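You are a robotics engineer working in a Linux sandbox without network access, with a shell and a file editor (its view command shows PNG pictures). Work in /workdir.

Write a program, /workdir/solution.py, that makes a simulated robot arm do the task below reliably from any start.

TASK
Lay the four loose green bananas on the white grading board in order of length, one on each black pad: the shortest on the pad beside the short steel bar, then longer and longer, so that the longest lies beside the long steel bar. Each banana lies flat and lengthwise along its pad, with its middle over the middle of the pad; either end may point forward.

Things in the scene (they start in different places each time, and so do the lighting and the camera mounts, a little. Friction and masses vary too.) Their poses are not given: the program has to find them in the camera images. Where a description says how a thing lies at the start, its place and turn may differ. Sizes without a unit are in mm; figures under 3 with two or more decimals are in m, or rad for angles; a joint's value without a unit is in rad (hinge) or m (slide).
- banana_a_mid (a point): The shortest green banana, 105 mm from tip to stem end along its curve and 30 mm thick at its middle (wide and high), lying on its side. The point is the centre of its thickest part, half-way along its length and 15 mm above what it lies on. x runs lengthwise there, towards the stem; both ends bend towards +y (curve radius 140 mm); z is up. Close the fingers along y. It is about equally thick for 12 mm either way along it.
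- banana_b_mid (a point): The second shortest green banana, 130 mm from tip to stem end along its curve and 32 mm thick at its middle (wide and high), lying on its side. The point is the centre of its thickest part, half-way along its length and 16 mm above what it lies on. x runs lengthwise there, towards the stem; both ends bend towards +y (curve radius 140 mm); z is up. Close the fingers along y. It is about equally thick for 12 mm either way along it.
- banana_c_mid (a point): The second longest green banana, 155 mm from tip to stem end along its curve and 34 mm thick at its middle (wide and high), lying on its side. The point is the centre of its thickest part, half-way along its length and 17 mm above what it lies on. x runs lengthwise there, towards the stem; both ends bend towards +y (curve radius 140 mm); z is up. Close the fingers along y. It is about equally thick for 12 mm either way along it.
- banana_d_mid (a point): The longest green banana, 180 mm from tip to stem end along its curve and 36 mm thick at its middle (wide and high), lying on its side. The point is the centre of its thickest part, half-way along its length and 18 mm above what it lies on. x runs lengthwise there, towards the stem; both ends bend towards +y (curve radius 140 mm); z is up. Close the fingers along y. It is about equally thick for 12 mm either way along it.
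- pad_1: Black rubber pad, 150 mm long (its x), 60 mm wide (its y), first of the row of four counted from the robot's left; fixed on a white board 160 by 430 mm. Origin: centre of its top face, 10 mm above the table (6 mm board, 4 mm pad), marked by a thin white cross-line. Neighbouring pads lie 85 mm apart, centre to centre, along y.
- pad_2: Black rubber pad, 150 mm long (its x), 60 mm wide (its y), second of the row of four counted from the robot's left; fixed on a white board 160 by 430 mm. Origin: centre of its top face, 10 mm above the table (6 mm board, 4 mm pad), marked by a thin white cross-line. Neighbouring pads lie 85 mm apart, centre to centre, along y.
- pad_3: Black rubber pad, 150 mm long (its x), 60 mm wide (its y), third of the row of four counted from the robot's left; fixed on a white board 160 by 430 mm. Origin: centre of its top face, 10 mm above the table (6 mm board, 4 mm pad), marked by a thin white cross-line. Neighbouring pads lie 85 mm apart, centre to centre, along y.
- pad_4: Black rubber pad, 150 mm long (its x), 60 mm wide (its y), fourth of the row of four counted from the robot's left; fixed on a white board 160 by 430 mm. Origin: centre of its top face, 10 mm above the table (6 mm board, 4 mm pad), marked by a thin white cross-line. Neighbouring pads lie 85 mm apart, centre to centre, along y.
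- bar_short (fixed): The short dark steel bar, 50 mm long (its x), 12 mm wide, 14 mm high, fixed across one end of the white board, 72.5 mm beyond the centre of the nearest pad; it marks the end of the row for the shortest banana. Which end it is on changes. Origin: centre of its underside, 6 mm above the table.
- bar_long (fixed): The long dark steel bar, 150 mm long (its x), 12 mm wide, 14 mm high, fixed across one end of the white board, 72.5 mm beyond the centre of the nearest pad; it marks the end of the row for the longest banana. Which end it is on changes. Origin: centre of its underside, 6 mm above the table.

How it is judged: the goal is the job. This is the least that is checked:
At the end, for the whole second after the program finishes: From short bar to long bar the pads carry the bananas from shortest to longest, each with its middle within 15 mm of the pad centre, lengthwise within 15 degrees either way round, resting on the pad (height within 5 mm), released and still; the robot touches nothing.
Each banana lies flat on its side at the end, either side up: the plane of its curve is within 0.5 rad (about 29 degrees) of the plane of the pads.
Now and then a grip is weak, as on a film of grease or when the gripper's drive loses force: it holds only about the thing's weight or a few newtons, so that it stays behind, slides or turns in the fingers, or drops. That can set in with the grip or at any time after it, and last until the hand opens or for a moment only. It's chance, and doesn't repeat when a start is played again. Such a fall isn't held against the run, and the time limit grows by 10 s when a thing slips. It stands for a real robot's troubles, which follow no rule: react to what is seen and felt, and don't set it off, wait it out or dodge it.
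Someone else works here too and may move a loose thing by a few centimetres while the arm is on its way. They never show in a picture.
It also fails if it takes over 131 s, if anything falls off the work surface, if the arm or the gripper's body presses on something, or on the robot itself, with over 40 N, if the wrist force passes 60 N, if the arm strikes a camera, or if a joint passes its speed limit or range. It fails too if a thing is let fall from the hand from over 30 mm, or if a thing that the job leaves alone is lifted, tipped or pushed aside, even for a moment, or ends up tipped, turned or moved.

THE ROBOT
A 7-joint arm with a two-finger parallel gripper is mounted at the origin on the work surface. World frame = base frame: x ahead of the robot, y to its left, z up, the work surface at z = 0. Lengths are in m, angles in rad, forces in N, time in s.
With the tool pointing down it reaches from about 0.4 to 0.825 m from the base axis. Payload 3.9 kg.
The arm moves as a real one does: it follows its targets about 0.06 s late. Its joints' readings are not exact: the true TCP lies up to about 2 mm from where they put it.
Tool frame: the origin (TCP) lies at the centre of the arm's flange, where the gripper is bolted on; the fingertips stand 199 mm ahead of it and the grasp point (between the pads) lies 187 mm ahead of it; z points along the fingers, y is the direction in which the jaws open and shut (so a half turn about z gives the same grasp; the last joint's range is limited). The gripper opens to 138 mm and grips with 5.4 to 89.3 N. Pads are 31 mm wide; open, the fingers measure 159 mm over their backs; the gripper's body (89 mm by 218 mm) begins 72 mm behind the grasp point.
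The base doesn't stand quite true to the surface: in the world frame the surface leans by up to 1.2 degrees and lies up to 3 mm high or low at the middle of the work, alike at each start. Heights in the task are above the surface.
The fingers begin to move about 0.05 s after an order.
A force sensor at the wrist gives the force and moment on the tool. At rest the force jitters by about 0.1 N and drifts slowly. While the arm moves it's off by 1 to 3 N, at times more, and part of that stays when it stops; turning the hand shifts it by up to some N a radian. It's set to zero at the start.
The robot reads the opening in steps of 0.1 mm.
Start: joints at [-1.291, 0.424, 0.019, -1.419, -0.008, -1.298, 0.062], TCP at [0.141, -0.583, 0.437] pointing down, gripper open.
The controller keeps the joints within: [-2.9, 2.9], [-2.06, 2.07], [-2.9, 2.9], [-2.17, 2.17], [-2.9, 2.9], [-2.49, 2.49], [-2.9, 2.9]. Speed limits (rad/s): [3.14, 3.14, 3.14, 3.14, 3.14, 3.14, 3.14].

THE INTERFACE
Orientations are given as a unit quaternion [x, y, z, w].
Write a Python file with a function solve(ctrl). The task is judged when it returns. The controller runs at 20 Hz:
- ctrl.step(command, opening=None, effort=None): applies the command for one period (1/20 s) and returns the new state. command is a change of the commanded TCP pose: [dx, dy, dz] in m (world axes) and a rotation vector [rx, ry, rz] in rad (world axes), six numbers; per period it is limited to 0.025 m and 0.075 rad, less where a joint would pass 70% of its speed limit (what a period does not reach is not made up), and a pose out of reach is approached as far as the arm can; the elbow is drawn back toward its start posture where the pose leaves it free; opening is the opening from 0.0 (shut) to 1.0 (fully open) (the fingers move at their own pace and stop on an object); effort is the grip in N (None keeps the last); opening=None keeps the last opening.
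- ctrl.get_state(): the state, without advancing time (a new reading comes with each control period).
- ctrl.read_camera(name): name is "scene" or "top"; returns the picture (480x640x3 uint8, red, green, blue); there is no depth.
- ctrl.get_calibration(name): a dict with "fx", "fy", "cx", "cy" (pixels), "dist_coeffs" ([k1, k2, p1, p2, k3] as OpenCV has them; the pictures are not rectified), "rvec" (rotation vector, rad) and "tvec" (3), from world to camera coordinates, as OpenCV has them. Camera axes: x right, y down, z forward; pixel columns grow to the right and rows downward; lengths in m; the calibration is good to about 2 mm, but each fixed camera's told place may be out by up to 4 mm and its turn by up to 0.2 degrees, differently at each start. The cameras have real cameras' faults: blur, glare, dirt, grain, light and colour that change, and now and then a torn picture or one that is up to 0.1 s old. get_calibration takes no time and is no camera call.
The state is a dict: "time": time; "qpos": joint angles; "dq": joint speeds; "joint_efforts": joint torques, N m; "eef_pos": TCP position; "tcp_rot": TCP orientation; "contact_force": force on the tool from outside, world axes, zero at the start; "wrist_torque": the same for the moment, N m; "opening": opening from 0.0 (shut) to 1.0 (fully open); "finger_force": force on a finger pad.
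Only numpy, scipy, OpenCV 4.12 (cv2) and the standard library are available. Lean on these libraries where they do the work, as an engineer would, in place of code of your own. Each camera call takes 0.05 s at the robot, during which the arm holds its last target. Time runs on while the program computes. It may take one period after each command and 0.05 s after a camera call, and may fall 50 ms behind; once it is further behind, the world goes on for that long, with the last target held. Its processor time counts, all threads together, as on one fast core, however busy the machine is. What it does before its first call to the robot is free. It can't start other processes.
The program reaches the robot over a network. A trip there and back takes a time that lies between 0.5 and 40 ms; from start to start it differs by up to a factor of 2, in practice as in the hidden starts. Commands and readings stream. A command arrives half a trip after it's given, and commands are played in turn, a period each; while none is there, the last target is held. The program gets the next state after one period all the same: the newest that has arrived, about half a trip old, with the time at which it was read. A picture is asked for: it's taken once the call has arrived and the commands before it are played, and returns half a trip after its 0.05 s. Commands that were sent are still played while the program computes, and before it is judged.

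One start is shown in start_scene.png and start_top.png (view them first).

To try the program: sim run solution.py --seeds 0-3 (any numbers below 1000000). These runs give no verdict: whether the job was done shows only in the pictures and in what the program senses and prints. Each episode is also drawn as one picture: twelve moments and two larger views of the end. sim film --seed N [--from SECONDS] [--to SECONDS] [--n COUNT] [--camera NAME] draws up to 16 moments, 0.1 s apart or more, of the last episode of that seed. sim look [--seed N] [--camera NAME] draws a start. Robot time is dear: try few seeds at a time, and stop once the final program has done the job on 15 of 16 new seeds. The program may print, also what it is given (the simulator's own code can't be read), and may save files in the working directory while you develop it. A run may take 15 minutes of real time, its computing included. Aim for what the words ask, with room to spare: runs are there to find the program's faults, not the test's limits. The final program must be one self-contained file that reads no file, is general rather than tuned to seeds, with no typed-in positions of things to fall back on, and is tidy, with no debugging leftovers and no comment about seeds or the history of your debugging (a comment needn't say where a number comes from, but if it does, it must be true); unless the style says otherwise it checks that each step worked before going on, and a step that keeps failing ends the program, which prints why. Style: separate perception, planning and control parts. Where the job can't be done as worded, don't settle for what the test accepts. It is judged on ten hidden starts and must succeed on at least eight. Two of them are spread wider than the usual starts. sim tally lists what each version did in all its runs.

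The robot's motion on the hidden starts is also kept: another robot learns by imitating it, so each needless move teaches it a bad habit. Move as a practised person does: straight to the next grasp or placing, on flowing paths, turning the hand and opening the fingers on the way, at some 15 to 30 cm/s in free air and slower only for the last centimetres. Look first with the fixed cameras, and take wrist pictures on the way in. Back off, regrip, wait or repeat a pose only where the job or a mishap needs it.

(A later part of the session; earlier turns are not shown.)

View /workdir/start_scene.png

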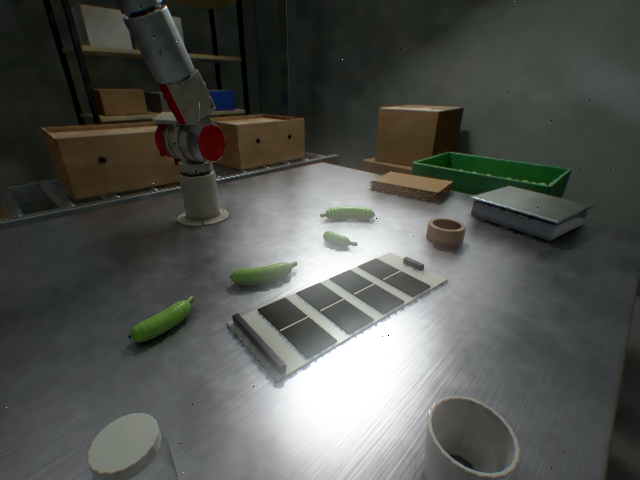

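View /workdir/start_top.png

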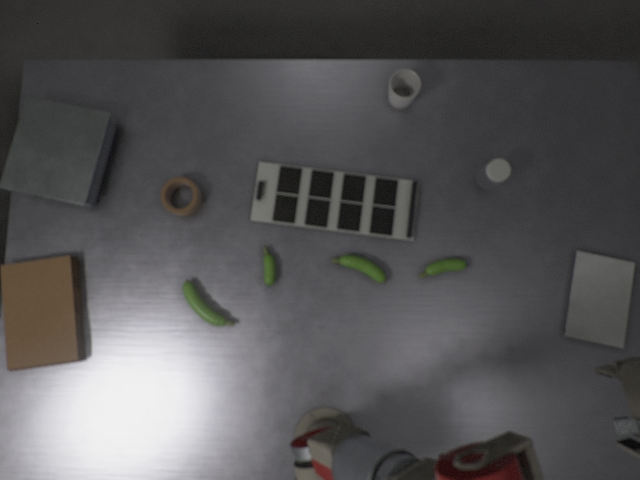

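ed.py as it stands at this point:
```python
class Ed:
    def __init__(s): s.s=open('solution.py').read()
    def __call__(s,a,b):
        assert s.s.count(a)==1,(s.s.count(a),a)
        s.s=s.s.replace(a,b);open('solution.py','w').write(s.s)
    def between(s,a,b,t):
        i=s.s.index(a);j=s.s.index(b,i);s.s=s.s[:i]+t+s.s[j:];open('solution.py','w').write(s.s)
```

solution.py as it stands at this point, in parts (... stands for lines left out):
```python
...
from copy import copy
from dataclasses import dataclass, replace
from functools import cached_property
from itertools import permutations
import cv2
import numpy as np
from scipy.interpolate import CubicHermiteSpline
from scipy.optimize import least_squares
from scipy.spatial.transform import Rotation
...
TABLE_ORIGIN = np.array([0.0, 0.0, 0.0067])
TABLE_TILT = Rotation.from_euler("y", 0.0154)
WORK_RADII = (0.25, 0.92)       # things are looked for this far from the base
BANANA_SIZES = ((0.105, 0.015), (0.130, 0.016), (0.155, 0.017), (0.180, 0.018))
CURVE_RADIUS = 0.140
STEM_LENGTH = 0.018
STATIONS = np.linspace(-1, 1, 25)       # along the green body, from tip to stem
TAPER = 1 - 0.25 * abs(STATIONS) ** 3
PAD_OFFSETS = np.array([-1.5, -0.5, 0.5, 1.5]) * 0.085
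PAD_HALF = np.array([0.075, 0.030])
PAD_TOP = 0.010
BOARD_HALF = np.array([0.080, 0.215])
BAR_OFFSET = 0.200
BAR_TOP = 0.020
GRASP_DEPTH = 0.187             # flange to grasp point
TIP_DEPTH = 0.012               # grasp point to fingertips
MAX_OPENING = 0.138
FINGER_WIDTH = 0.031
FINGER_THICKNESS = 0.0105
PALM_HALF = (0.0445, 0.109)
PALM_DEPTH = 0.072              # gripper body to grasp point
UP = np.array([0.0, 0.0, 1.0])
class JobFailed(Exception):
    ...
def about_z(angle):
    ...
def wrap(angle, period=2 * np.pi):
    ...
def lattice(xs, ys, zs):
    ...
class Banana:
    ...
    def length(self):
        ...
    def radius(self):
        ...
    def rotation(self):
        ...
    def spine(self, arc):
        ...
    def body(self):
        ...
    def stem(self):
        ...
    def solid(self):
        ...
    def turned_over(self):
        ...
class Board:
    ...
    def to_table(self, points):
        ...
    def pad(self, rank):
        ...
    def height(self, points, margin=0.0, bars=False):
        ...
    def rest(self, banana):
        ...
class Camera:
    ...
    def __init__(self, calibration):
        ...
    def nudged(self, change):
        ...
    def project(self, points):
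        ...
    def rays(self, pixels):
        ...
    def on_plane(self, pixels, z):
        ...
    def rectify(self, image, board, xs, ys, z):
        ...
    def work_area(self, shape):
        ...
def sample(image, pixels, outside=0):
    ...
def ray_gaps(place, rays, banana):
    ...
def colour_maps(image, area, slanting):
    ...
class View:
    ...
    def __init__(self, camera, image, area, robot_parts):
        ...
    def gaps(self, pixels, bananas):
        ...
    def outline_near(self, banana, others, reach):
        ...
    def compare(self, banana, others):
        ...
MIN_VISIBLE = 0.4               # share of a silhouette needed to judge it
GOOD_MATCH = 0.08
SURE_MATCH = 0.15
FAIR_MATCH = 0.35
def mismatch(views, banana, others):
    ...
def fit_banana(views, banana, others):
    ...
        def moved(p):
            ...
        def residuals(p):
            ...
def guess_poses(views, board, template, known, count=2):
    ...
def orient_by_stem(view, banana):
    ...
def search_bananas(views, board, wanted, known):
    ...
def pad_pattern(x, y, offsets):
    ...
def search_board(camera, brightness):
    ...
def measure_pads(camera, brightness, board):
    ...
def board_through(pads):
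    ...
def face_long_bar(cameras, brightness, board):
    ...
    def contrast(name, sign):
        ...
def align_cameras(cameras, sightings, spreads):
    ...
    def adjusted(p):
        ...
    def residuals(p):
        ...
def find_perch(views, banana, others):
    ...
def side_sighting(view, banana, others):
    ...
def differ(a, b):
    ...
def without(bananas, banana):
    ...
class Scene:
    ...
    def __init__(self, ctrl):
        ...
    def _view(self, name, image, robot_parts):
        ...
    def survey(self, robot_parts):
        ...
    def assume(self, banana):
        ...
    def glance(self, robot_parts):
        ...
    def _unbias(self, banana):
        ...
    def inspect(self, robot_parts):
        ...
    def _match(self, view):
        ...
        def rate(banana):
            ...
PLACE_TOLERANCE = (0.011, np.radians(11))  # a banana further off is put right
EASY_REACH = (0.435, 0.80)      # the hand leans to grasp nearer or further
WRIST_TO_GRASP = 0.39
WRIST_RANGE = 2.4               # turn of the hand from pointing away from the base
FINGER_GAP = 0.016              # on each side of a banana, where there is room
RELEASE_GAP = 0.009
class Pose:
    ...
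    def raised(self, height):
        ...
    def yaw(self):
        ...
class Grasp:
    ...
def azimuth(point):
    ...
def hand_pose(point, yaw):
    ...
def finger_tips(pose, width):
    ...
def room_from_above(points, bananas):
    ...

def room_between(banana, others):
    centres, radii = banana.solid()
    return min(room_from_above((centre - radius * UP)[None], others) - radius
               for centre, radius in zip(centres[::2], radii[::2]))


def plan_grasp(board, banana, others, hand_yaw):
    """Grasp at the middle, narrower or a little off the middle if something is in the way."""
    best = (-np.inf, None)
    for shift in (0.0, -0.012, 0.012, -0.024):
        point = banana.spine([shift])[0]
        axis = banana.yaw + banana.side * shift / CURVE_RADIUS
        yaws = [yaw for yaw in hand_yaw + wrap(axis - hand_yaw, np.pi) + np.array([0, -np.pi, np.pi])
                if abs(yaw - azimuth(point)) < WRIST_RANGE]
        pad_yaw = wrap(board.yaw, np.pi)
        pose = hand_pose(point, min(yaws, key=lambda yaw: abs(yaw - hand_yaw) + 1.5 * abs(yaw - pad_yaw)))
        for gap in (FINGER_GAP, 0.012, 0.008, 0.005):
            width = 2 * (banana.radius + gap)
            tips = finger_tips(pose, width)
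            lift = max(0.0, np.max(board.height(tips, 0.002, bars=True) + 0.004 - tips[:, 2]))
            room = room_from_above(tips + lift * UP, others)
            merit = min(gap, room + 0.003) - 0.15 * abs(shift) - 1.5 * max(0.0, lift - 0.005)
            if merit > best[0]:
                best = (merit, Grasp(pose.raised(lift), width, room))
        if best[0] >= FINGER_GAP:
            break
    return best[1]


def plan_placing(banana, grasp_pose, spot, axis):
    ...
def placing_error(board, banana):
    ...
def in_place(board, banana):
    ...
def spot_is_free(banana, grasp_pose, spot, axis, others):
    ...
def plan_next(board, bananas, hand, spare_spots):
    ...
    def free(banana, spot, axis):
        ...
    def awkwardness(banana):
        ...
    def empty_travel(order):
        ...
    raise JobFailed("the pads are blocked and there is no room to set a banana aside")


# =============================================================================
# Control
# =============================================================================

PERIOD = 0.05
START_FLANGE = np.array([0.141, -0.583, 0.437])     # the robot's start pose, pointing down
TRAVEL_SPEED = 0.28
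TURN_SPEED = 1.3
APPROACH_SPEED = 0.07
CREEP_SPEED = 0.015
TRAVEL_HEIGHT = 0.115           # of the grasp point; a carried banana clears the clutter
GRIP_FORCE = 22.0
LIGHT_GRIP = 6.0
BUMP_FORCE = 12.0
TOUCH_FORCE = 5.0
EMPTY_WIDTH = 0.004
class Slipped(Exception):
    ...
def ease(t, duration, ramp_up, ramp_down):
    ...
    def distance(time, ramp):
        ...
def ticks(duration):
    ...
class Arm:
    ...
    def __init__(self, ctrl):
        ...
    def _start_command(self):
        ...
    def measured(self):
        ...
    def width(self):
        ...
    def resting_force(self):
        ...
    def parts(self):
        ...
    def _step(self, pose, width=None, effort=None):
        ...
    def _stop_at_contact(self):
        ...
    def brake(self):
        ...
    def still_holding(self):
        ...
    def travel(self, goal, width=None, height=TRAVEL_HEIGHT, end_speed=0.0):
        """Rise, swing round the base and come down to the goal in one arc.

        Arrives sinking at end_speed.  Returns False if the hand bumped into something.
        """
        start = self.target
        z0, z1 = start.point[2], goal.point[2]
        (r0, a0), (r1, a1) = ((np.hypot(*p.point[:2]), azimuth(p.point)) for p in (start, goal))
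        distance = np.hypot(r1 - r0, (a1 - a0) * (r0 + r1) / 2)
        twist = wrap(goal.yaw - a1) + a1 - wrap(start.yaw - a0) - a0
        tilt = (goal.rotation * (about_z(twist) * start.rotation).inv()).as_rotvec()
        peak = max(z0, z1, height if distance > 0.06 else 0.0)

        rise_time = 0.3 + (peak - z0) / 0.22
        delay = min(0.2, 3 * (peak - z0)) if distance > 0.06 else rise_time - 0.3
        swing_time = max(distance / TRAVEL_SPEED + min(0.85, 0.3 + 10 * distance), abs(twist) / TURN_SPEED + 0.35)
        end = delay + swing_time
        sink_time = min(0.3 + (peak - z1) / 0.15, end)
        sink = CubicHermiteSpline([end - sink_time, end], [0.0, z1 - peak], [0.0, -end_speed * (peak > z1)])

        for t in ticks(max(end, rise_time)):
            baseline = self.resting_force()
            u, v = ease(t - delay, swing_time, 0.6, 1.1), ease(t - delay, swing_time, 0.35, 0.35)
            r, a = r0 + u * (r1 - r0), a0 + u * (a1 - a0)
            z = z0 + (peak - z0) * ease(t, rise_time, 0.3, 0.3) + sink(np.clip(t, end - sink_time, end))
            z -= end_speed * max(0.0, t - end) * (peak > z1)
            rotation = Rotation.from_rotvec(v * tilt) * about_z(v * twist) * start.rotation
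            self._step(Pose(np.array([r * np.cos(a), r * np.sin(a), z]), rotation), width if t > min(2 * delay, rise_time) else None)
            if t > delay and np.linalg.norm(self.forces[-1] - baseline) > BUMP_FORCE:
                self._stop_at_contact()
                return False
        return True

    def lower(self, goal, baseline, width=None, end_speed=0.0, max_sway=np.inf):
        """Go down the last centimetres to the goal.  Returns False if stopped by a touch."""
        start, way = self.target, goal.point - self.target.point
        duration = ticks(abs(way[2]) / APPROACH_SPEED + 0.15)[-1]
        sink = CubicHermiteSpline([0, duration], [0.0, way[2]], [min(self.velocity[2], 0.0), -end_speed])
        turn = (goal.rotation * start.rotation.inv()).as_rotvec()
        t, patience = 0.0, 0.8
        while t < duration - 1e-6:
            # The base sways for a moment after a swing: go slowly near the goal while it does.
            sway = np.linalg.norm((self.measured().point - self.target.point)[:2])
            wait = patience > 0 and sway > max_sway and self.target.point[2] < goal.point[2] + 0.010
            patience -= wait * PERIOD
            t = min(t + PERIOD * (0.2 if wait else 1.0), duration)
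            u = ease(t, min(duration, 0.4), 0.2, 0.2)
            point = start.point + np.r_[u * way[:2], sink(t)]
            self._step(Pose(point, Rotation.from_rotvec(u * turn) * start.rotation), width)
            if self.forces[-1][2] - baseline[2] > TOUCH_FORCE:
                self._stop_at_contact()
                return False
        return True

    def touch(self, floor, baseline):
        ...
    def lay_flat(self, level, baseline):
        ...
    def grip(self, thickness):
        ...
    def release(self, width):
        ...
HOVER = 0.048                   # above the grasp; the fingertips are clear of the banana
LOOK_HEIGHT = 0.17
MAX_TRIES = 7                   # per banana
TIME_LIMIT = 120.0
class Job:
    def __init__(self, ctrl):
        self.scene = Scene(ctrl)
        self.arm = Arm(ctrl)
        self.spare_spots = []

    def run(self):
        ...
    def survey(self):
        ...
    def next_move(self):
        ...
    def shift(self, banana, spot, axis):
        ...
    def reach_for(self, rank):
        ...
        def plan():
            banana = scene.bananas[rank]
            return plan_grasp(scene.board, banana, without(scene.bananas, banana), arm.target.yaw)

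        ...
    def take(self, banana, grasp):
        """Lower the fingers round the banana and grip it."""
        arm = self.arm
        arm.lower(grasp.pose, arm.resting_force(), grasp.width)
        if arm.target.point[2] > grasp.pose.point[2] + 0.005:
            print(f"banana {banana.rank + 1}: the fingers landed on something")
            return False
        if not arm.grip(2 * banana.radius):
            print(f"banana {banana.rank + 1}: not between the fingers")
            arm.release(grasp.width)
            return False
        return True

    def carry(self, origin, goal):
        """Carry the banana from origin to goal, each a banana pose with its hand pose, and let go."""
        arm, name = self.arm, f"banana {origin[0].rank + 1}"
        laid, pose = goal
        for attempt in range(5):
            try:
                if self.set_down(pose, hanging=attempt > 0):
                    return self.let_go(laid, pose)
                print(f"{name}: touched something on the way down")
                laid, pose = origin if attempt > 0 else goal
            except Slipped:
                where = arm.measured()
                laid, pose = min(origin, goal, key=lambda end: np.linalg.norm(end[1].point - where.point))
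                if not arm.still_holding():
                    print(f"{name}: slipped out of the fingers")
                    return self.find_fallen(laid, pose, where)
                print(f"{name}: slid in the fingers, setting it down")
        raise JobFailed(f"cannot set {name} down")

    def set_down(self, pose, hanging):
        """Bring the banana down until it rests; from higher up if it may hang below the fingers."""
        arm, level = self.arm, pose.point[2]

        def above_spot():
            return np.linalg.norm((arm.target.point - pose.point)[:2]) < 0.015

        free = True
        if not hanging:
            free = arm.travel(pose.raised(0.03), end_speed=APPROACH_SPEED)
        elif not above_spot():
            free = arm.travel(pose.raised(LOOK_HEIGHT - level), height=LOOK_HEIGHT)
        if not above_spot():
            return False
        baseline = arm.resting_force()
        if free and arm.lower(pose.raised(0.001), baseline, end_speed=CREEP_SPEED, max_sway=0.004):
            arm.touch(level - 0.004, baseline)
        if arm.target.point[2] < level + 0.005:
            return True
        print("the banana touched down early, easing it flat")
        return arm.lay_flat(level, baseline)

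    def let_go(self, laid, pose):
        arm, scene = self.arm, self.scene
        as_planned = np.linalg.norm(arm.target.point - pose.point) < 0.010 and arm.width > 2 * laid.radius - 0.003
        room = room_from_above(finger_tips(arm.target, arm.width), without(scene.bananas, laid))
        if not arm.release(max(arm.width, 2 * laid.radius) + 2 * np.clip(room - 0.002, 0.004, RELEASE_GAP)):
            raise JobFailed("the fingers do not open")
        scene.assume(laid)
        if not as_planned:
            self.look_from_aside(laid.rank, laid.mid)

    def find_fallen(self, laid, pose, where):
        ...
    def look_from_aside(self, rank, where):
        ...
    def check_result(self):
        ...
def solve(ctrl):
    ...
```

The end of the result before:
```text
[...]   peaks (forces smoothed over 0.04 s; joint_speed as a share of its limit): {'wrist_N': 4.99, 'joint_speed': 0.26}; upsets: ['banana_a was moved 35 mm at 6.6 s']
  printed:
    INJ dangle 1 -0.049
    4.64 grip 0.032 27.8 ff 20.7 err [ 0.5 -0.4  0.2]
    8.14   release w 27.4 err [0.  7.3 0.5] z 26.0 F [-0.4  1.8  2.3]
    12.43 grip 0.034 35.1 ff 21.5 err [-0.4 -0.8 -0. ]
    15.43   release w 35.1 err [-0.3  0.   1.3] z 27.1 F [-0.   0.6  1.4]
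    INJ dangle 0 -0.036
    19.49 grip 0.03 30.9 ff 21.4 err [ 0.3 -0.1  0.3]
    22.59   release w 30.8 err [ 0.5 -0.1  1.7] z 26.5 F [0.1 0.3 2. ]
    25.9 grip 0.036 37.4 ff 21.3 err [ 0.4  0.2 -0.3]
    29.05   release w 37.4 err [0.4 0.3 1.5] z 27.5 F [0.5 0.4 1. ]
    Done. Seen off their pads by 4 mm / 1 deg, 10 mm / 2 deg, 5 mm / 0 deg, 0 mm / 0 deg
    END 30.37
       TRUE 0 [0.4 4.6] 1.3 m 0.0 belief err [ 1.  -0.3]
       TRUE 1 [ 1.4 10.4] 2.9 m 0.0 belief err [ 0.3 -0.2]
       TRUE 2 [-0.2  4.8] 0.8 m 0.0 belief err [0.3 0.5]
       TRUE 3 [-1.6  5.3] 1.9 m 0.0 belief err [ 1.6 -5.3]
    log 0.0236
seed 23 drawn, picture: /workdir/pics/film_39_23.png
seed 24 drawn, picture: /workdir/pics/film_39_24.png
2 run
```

```bash
cd /workdir; python3 plot.py 0.0236 >/dev/null; cp a.png c.png; python3 - <<'E'
import pickle
from solution import *
d=pickle.load(open('runs/0.0294.pkl','rb'));board=Board(*d['board']);ims=[]
for e in d['ev']:
    if e[0]<13 or e[0]>52: continue
    B=[Banana(*b) for b in e[2]];print(e[0],e[3],[(b.rank,(b.mid*1e3).round().tolist(),round(float(b.yaw),2),b.side,round(float(b.pitch),2)) for b in B if b.rank in(0,2)])
    for n,im,st in d['pics'][e[1]-2:e[1]]:
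      if d['pics'][e[1]-2][0]=='top':
        c=Camera(d['cal'][n]);c.place=d['cams'][n][0];c.rotation=Rotation.from_quat(d['cams'][n][1]);o=cv2.resize((255*(im[:,:,::-1]/255)**.7).astype('u1'),None,fx=3,fy=3,interpolation=cv2.INTER_CUBIC)
        for b in B:cv2.polylines(o,[(c.project(b.solid()[0])[0]*3+1).astype('i4')],False,(0,0,255))
        g=plan_grasp(board,B[2],without(B,B[2]),0)
        if n=='top':print('   grasp',g.pose.point.round(3),g.width,round(g.room,4))
        for p in c.project(finger_tips(g.pose,g.width))[0]:cv2.circle(o,(p*3+1).astype(int),2,(255,0,255),-1)
        u,v=(c.project(board.centre)[0][0]*3).astype(int);ims.append(o[v-220:v+220,u-330:u+330])
cv2.imwrite('a.png',np.vstack([np.hstack(ims[i:i+2]) for i in range(0,len(ims),2)]))
for l in d['log']:
    s=l[2]
    if s['contact_force'][2]>5:print(round(s['time'],2),(l[3]*1e3).round(),s['contact_force'].round(1),round(s['opening']*138))
E
```

View /workdir/a.png

View /workdir/c.png

```text
15.61 set() [(0, [540.0, 12.0, 15.0], 1.69, 1, 0.0), (2, [626.0, 68.0, 27.0], -0.04, 1, 0.0)]
   grasp [0.626 0.068 0.027] 0.044000000000000004 -0.0038
17.15 set() [(0, [540.0, 12.0, 15.0], 1.69, 1, 0.0), (2, [626.0, 68.0, 27.0], -0.04, 1, 0.0)]
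23.93 set() [(0, [540.0, 12.0, 15.0], 1.69, 1, 0.0), (2, [626.0, 68.0, 27.0], -0.04, 1, 0.0)]
28.69 set() [(0, [645.0, 189.0, 25.0], -3.34, 1, 0.0), (2, [626.0, 68.0, 27.0], -0.04, 1, 0.0)]
31.72 set() [(0, [645.0, 189.0, 25.0], -3.34, 1, 0.0), (2, [626.0, 68.0, 27.0], -0.04, 1, 0.0)]
   grasp [0.626 0.068 0.027] 0.044000000000000004 -0.0036
33.67 set() [(0, [645.0, 189.0, 25.0], -3.34, 1, 0.0), (2, [626.0, 68.0, 27.0], -0.04, 1, 0.0)]
38.28 set() [(0, [663.0, 204.0, 25.0], -3.12, 1, 0.0), (2, [626.0, 68.0, 27.0], -0.04, 1, 0.0)]
41.25 set() [(0, [666.0, 201.0, 25.0], -3.12, 1, 0.0), (2, [626.0, 67.0, 27.0], -0.01, 1, 0.0)]
   grasp [0.626 0.067 0.027] 0.044000000000000004 0.0014
43.52 set() [(0, [666.0, 201.0, 25.0], -3.12, 1, 0.0), (2, [626.0, 67.0, 27.0], -0.01, 1, 0.0)]
46.48 set() [(0, [666.0, 201.0, 25.0], -3.12, 1, 0.0), (2, [626.0, 67.0, 27.0], -0.01, 1, 0.0)]
   grasp [0.626 0.067 0.027] 0.044000000000000004 0.0015
48.7 set() [(0, [666.0, 201.0, 25.0], -3.12, 1, 0.0), (2, [626.0, 67.0, 27.0], -0.01, 1, 0.0)]
7.87 [666. 116.  24.] [0.1 0.3 5.4] 33
25.07 [540.  12.  16.] [-0.5  0.5  7.8] 31
25.12 [540.  12.  16.] [-0.6  0.5  7.3] 31
29.19 [626.  68.  45.] [-3.1 -1.4  6.3] 44
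29.24 [626.  68.  41.] [-4.5 -4.1 11. ] 44
36.52 [662. 201.  24.] [0.  0.2 6.1] 31
38.73 [626.  68.  45.] [-4.7 -2.3  8.9] 44
38.78 [626.  68.  41.] [-8.  -3.  16.5] 44
38.83 [624.  68.  46.] [-3.1 -0.9  7.2] 44
38.88 [624.  68.  46.] [-2.6 -1.3  8.1] 44
43.97 [626.  67.  44.] [-4.7 -1.9  8.1] 44
57.1 [666. 116.  24.] [0.3 0.3 5.9] 33
57.15 [666. 116.  23.] [-0.7  0.2  8.9] 33
```

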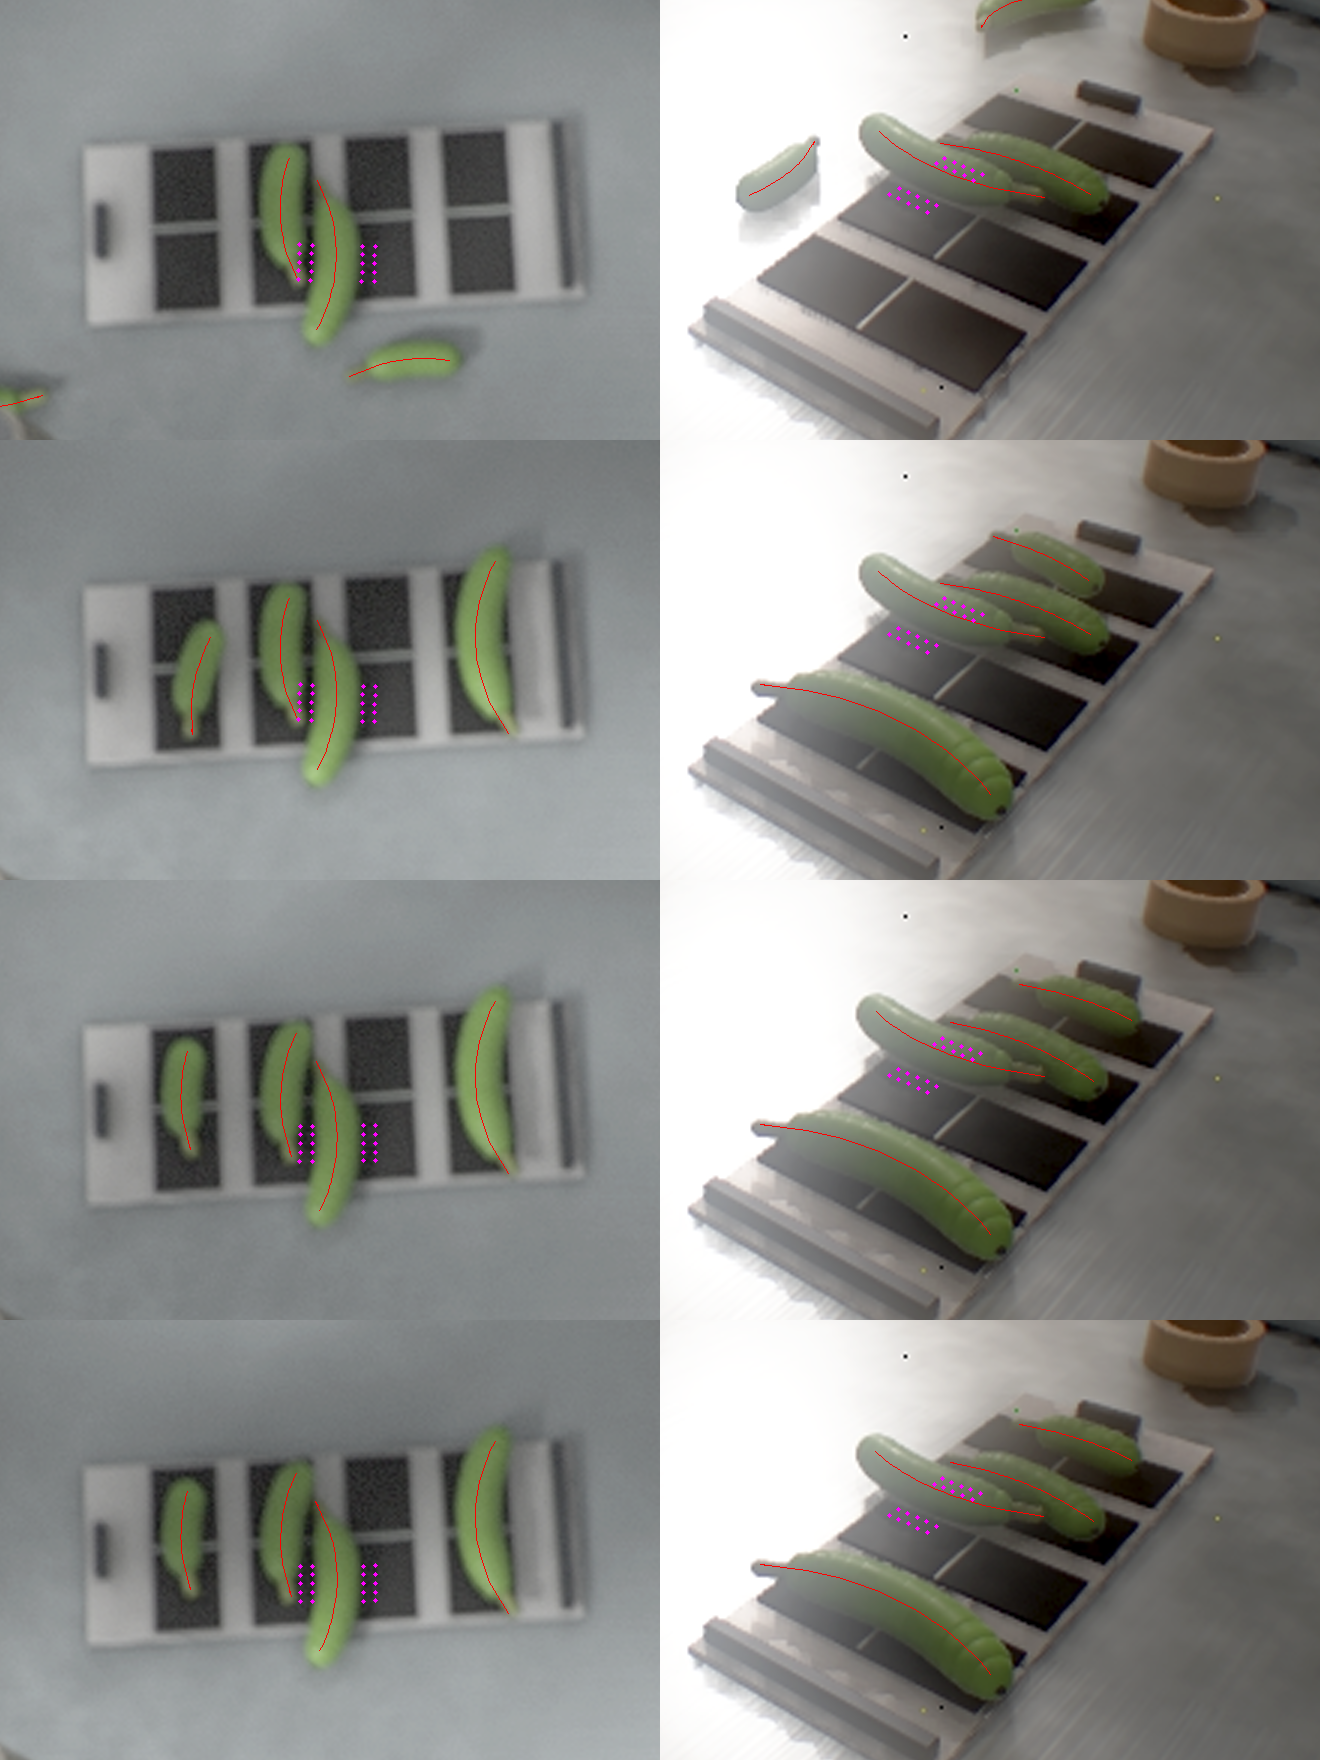

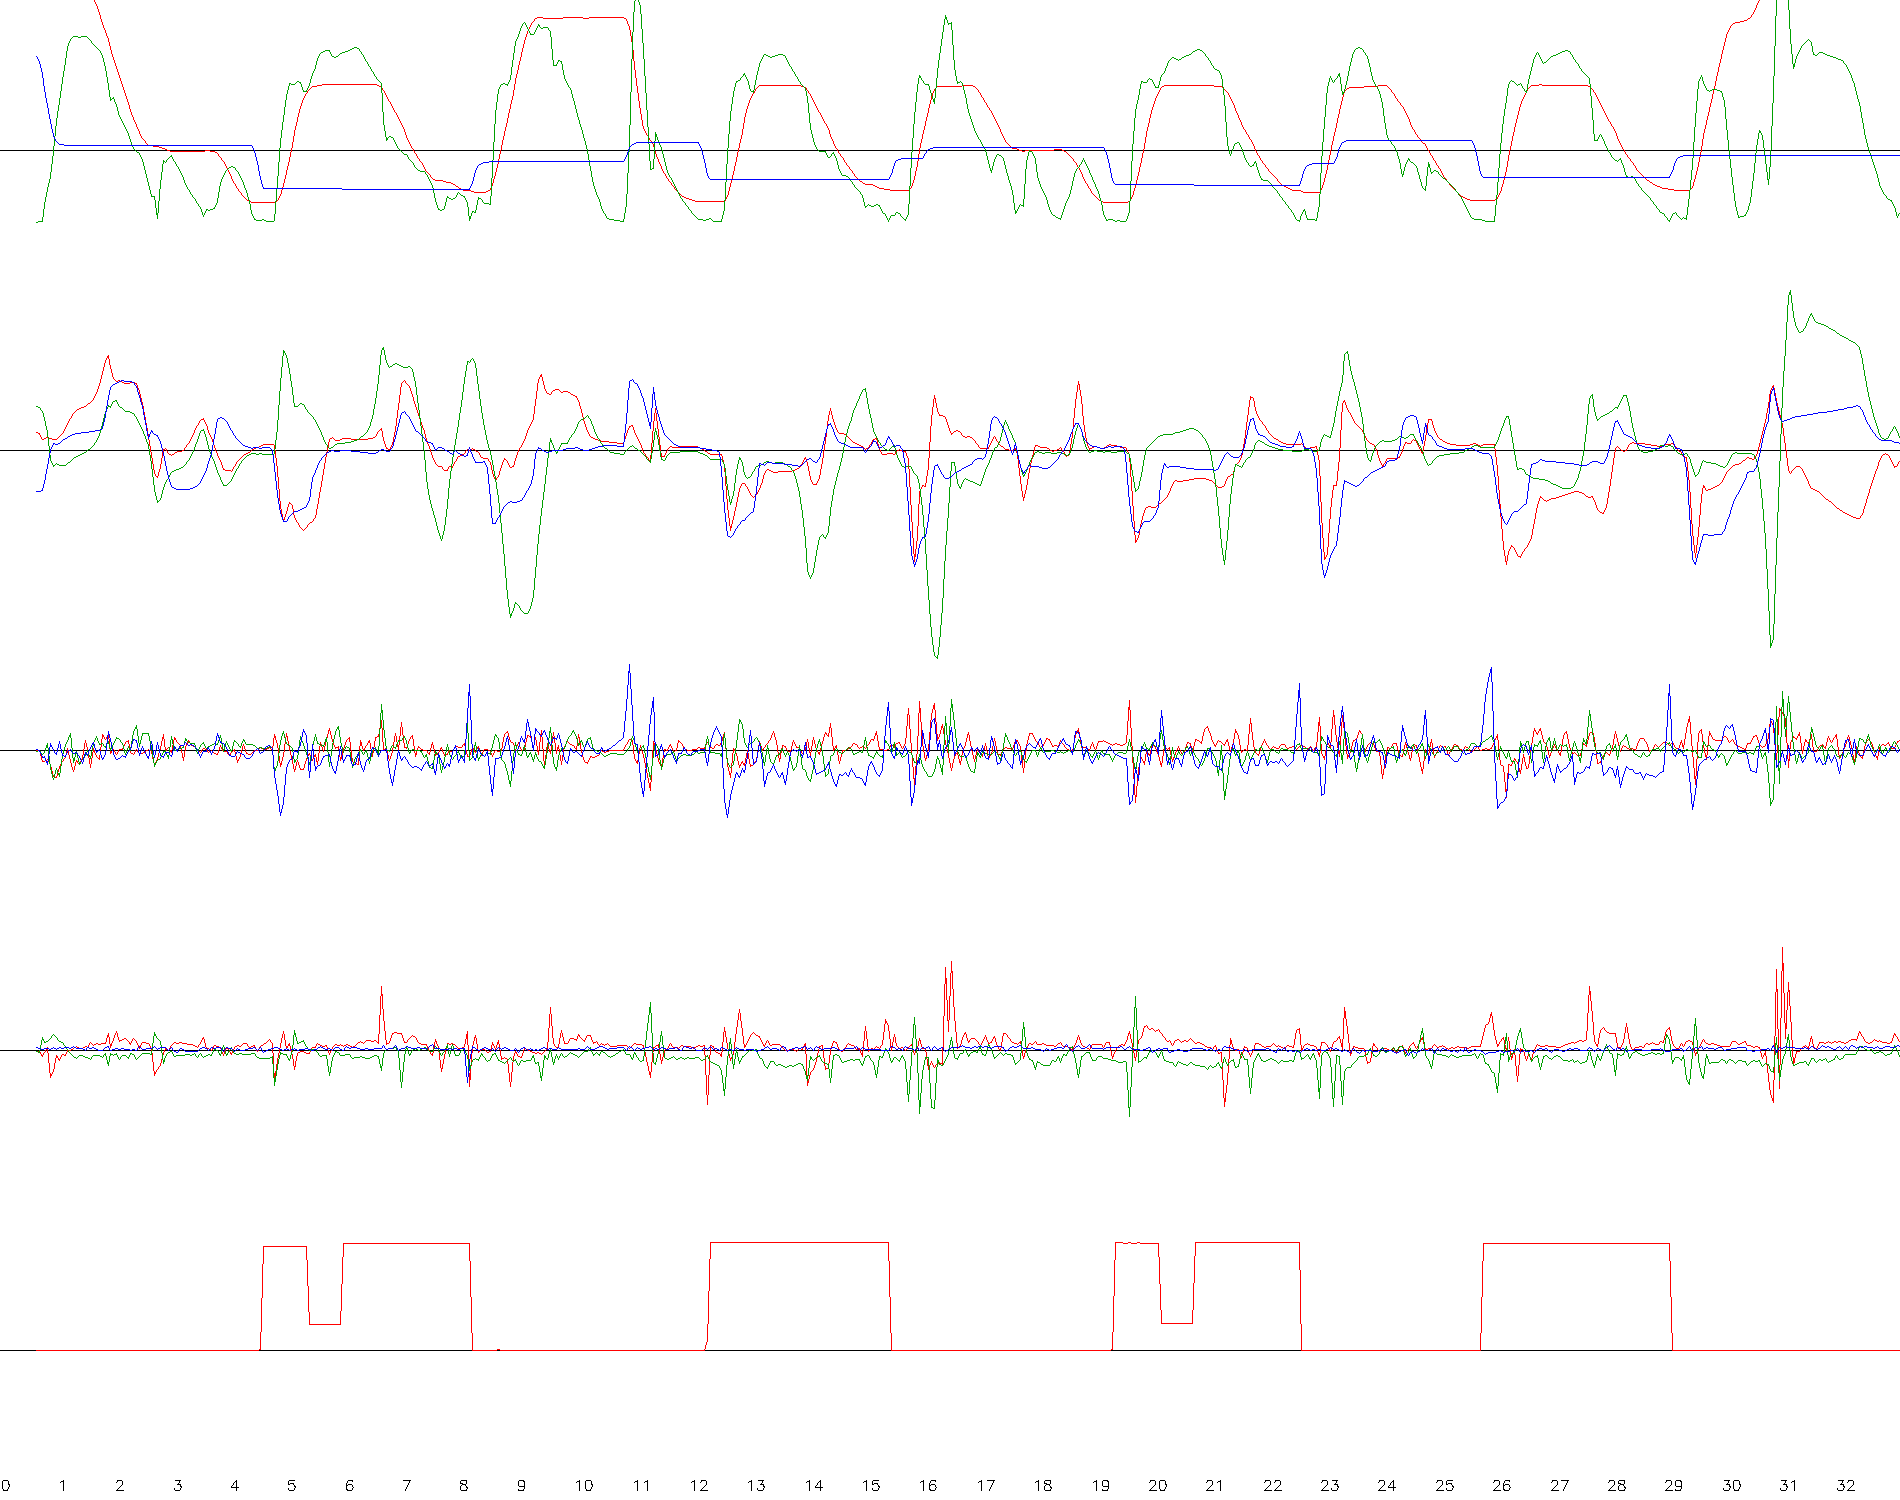

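```bash
cd /workdir; python3 - <<'E'
from ed import Ed
r=Ed()
r('''def plan_grasp(board, banana, others, hand_yaw):
    """Grasp at the middle, narrower or a little off the middle if something is in the way."""
    best = (-np.inf, None)
    for shift in (0.0, -0.012, 0.012, -0.024):
        point = banana.spine([shift])[0]
''','''def plan_grasp(board, banana, others, hand_yaw, failed=()):
    """Grasp at the middle; narrower or off the middle if it is crowded there or has failed there."""
    best = (-np.inf, None)
    shifts = np.arange(-5, 5) * 0.012
    for shift in sorted(shifts[abs(shifts + STEM_LENGTH / 2) < 0.4 * banana.length - 0.012], key=abs):
        point = banana.spine([shift])[0]
        repeats = sum(np.linalg.norm(point - tried) < 0.010 for tried in failed)
''')
r('''            merit = min(gap, room + 0.003) - 0.15 * abs(shift) - 1.5 * max(0.0, lift - 0.005)
''','''            merit = (min(gap, room + 0.002) - 3 * max(0.0, 0.003 - room) - 0.15 * abs(shift)
                     - 1.5 * max(0.0, lift - 0.005) - 0.005 * repeats)
''')
r("without(scene.bananas, banana), arm.target.yaw)","without(scene.bananas, banana), arm.target.yaw, self.blocked)")
r("        self.spare_spots = []\n","        self.spare_spots = []       # where a banana can be set aside\n        self.blocked = []           # grasp points that the fingers could not get down to\n")
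r('''landed on something")
''','''landed on something")
            self.blocked.append(grasp.pose.point)
''')
r('''        end = delay + swing_time
        sink_time = min(0.3 + (peak - z1) / 0.15, end)
''','''        sink_time = 0.3 + (peak - z1) / 0.15
        end = delay + max(swing_time, sink_time)
''')
r('''        t, patience = 0.0, 0.8
        while t < duration - 1e-6:
            # The base sways for a moment after a swing: go slowly near the goal while it does.
            sway = np.linalg.norm((self.measured().point - self.target.point)[:2])
            wait = patience > 0 and sway > max_sway and self.target.point[2] < goal.point[2] + 0.010
            patience -= wait * PERIOD
            t = min(t + PERIOD * (0.2 if wait else 1.0), duration)
''','''        t, patience, sway = 0.0, 0.8, np.zeros(2)
        while t < duration - 1e-6:
            # The base may sway after a swing: time the arrival for when it passes the middle.
            before, sway = sway, (self.measured().point - self.target.point)[:2]
            phase = SWAY_RATE * (duration - t + LAG)
            expected = sway * np.cos(phase) + (sway - before) / (PERIOD * SWAY_RATE) * np.sin(phase)
            wait = patience > 0 and duration - t < 0.22 and np.linalg.norm(expected) > max_sway
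            patience -= wait * PERIOD
            t = min(t + PERIOD * (0.1 if wait else 1.0), duration)
''')
r("PERIOD = 0.05\n","PERIOD = 0.05\nLAG = 0.08                      # from a command to the reading that shows it\nSWAY_RATE = 6.0                 # rad/s, of the base joint in its play\n")
r("arm.lower(pose.raised(0.001), baseline, end_speed=CREEP_SPEED, max_sway=0.004)","arm.lower(pose, baseline, end_speed=CREEP_SPEED, max_sway=0.0035)")
r("return self.let_go(laid, pose)","return self.let_go(laid, pose, as_planned=attempt == 0)")
r('''    def let_go(self, laid, pose):
        arm, scene = self.arm, self.scene
        as_planned = np.linalg.norm(arm.target.point - pose.point) < 0.010 and arm.width > 2 * laid.radius - 0.003
''','''    def let_go(self, laid, pose, as_planned):
        """Open the fingers.  If the banana did not come down as planned, see where it lies."""
        arm, scene = self.arm, self.scene
        as_planned &= np.linalg.norm(arm.target.point - pose.point) < 0.012 and arm.width > EMPTY_WIDTH
''')
s=open('mkdbg.sh').read()
s=s.replace("fire[0]=['weak',14,12]","fire[0]=['weak',13,4,self.arm.width]").replace("else: effort=5.4 if f[2]>=0 else 22","else: effort=5.4 if f[2]>=0 else 22;width=f[3]-.0001 if f[2]>=0 else 0.").replace("(b.length/2-.025)","(b.length/2-.038)")
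open('mkdbg.sh','w').write(s)
E
./mkdbg.sh drop; sim run dbg.py --seeds 22 ; ./mkdbg.sh dangle; sim run dbg.py --seeds 24-25
```

```text
seed 22: ran (42.14 s, 0.91 s of it while the program computed)
  peaks (forces smoothed over 0.04 s; joint_speed as a share of its limit): {'wrist_N': 6.82, 'joint_speed': 0.41}
  printed:
    4.7 grip 0.032 32.7 ff 21.7 err [-1.1 -0.3 -0.2]
    7.8   release w 32.7 err [0.4 0.1 1.6] z 25.4 F [0.  0.4 2. ]
    11.23 grip 0.034 34.8 ff 21.9 err [ 0.2 -0.2  0.2]
    INJ drop 2 ['drop', 25, 3]
    banana 3: slipped out of the fingers
    18.36 grip 0.036 37.1 ff 21.5 err [-1.6  1.1 -0.6]
    21.96   release w 37.1 err [0.3 0.2 1.8] z 27.6 F [-0.9  0.3  2.2]
    25.16 grip 0.03 30.5 ff 21.7 err [-0.3 -0.4 -1.7]
    INJ drop 0 ['drop', 28, 3]
    banana 1: slipped out of the fingers
    30.05 grip 0.034 34.5 ff 21.8 err [ 0.4 -0.3  0.2]
    31.95   release w 34.5 err [0.3 1.4 1. ] z 27.3 F [-0.6 -0.4  1.2]
    35.02 grip 0.03 30.5 ff 21.6 err [-0.1 -0.7  0.3]
    36.62   release w 30.5 err [1.1 0.3 2.4] z 26.2 F [-0.1  0.2  4.9]
    Done. Seen off their pads by 5 mm / 2 deg, 2 mm / 1 deg, 5 mm / 3 deg, 4 mm / 2 deg
    END 37.99
       TRUE 0 [5.3 1.1] -0.1 m 0.0 belief err [-3.   3.5]
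       TRUE 1 [1.  0.6] 1.2 m 0.0 belief err [-2.   1.1]
       TRUE 2 [-1.1  1.7] -0.6 m 0.0 belief err [-1.7  2.8]
       TRUE 3 [-1.3  0.3] 1.1 m 0.0 belief err [1.2 3.5]
    log 0.0294
seed 22 drawn, picture: /workdir/pics/film_40_22.png
1 run
seed 24: ran (34.89 s, 0.31 s of it while the program computed)
  peaks (forces smoothed over 0.04 s; joint_speed as a share of its limit): {'wrist_N': 5.71, 'joint_speed': 0.23}; upsets: ['banana_a was moved 35 mm at 6.5 s']
  printed:
    INJ dangle 1 -0.036
    4.43 grip 0.032 32.3 ff 21.8 err [ 0.3 -0.5  0.2]
    8.48   release w 32.3 err [ 0.1 -3.5  1.3] z 25.8 F [ 0.2 -0.1  3.1]
    11.75 grip 0.036 37.4 ff 21.4 err [ 0.5  0.2 -0. ]
    14.85   release w 37.4 err [0.3 0.2 2. ] z 27.8 F [ 0.3 -0.4  3.9]
    INJ dangle 2 -0.048
    19.22 grip 0.034 34.1 ff 21.9 err [ 0.1 -0.1  0.1]
    22.37   release w 34.0 err [0.6 1.4 1.6] z 27.1 F [-1.4  1.   6.1]
    25.48 grip 0.03 30.5 ff 21.5 err [-0.4 -0.5 -0.1]
    28.48   release w 30.5 err [ 0.4 -0.2  1.7] z 26.2 F [-0.3  0.5  3.2]
    Done. Seen off their pads by 6 mm / 2 deg, 3 mm / 0 deg, 5 mm / 2 deg, 8 mm / 1 deg
    END 29.79
       TRUE 0 [0.3 5.9] -1.3 m 0.0 belief err [ 1.5 -0.4]
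       TRUE 1 [1.3 1.7] 1.2 m 0.01 belief err [0.5 0.3]
       TRUE 2 [2.  4.3] -0.6 m 0.0 belief err [-1.3  0.8]
       TRUE 3 [-1.7  5.2] 1.5 m 0.0 belief err [ 8.9 -0.6]
    log 0.0236
seed 25: ran (46.93 s, 0.45 s of it while the program computed)
  peaks (forces smoothed over 0.04 s; joint_speed as a share of its limit): {'wrist_N': 6.33, 'joint_speed': 0.37}
  printed:
    INJ dangle 3 0.043
    5.45 grip 0.036 31.3 ff 21.3 err [-0.2 -0.4  0.2]
    banana 4: slid in the fingers, setting it down
    the banana touched down early, easing it flat
    12.25   release w 25.9 err [-0.3 -0.3  2. ] z 21.8 F [-0.5 -0.5  0.3]
    18.62 grip 0.032 32.4 ff 22.1 err [-2.  -2.3 -1.1]
    22.38   release w 32.4 err [ 0.4 -0.1  1.4] z 25.2 F [0.1 0.1 0.9]
    25.79 grip 0.036 37.1 ff 21.9 err [-0.8  0.2 -0.1]
    28.89   release w 37.1 err [ 0.4 -0.4  2.2] z 27.9 F [-0.1  0.1  2.9]
    INJ dangle 0 0.006
    32.3 grip 0.03 30.6 ff 21.1 err [ 0.5 -0.2  0.2]
    34.85   release w 30.6 err [ 0.6 -0.2  1.9] z 26.4 F [-0.   0.2  2.2]
    38.02 grip 0.034 34.9 ff 21.5 err [ 0.2 -0.1 -0.2]
    40.82   release w 34.8 err [-0.1  0.  -0.4] z 29.6 F [-1.7  0.4  6.9]
    Done. Seen off their pads by 3 mm / 1 deg, 0 mm / 0 deg, 5 mm / 0 deg, 2 mm / 3 deg
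    END 42.14
       TRUE 0 [-0.3 -1.3] -0.2 m 0.01 belief err [-2.1  0.4]
       TRUE 1 [ 6.8 -1.6] 0.2 m 0.0 belief err [-6.8  1.6]
       TRUE 2 [-1.5 -1.3] 1.7 m 0.0 belief err [-0.9  5.9]
       TRUE 3 [ 4.3 -2.6] -0.9 m 0.0 belief err [-2.7  3.2]
    log 0.0222
seed 24 drawn, picture: /workdir/pics/film_42_24.png
seed 25 drawn, picture: /workdir/pics/film_42_25.png
2 run
```

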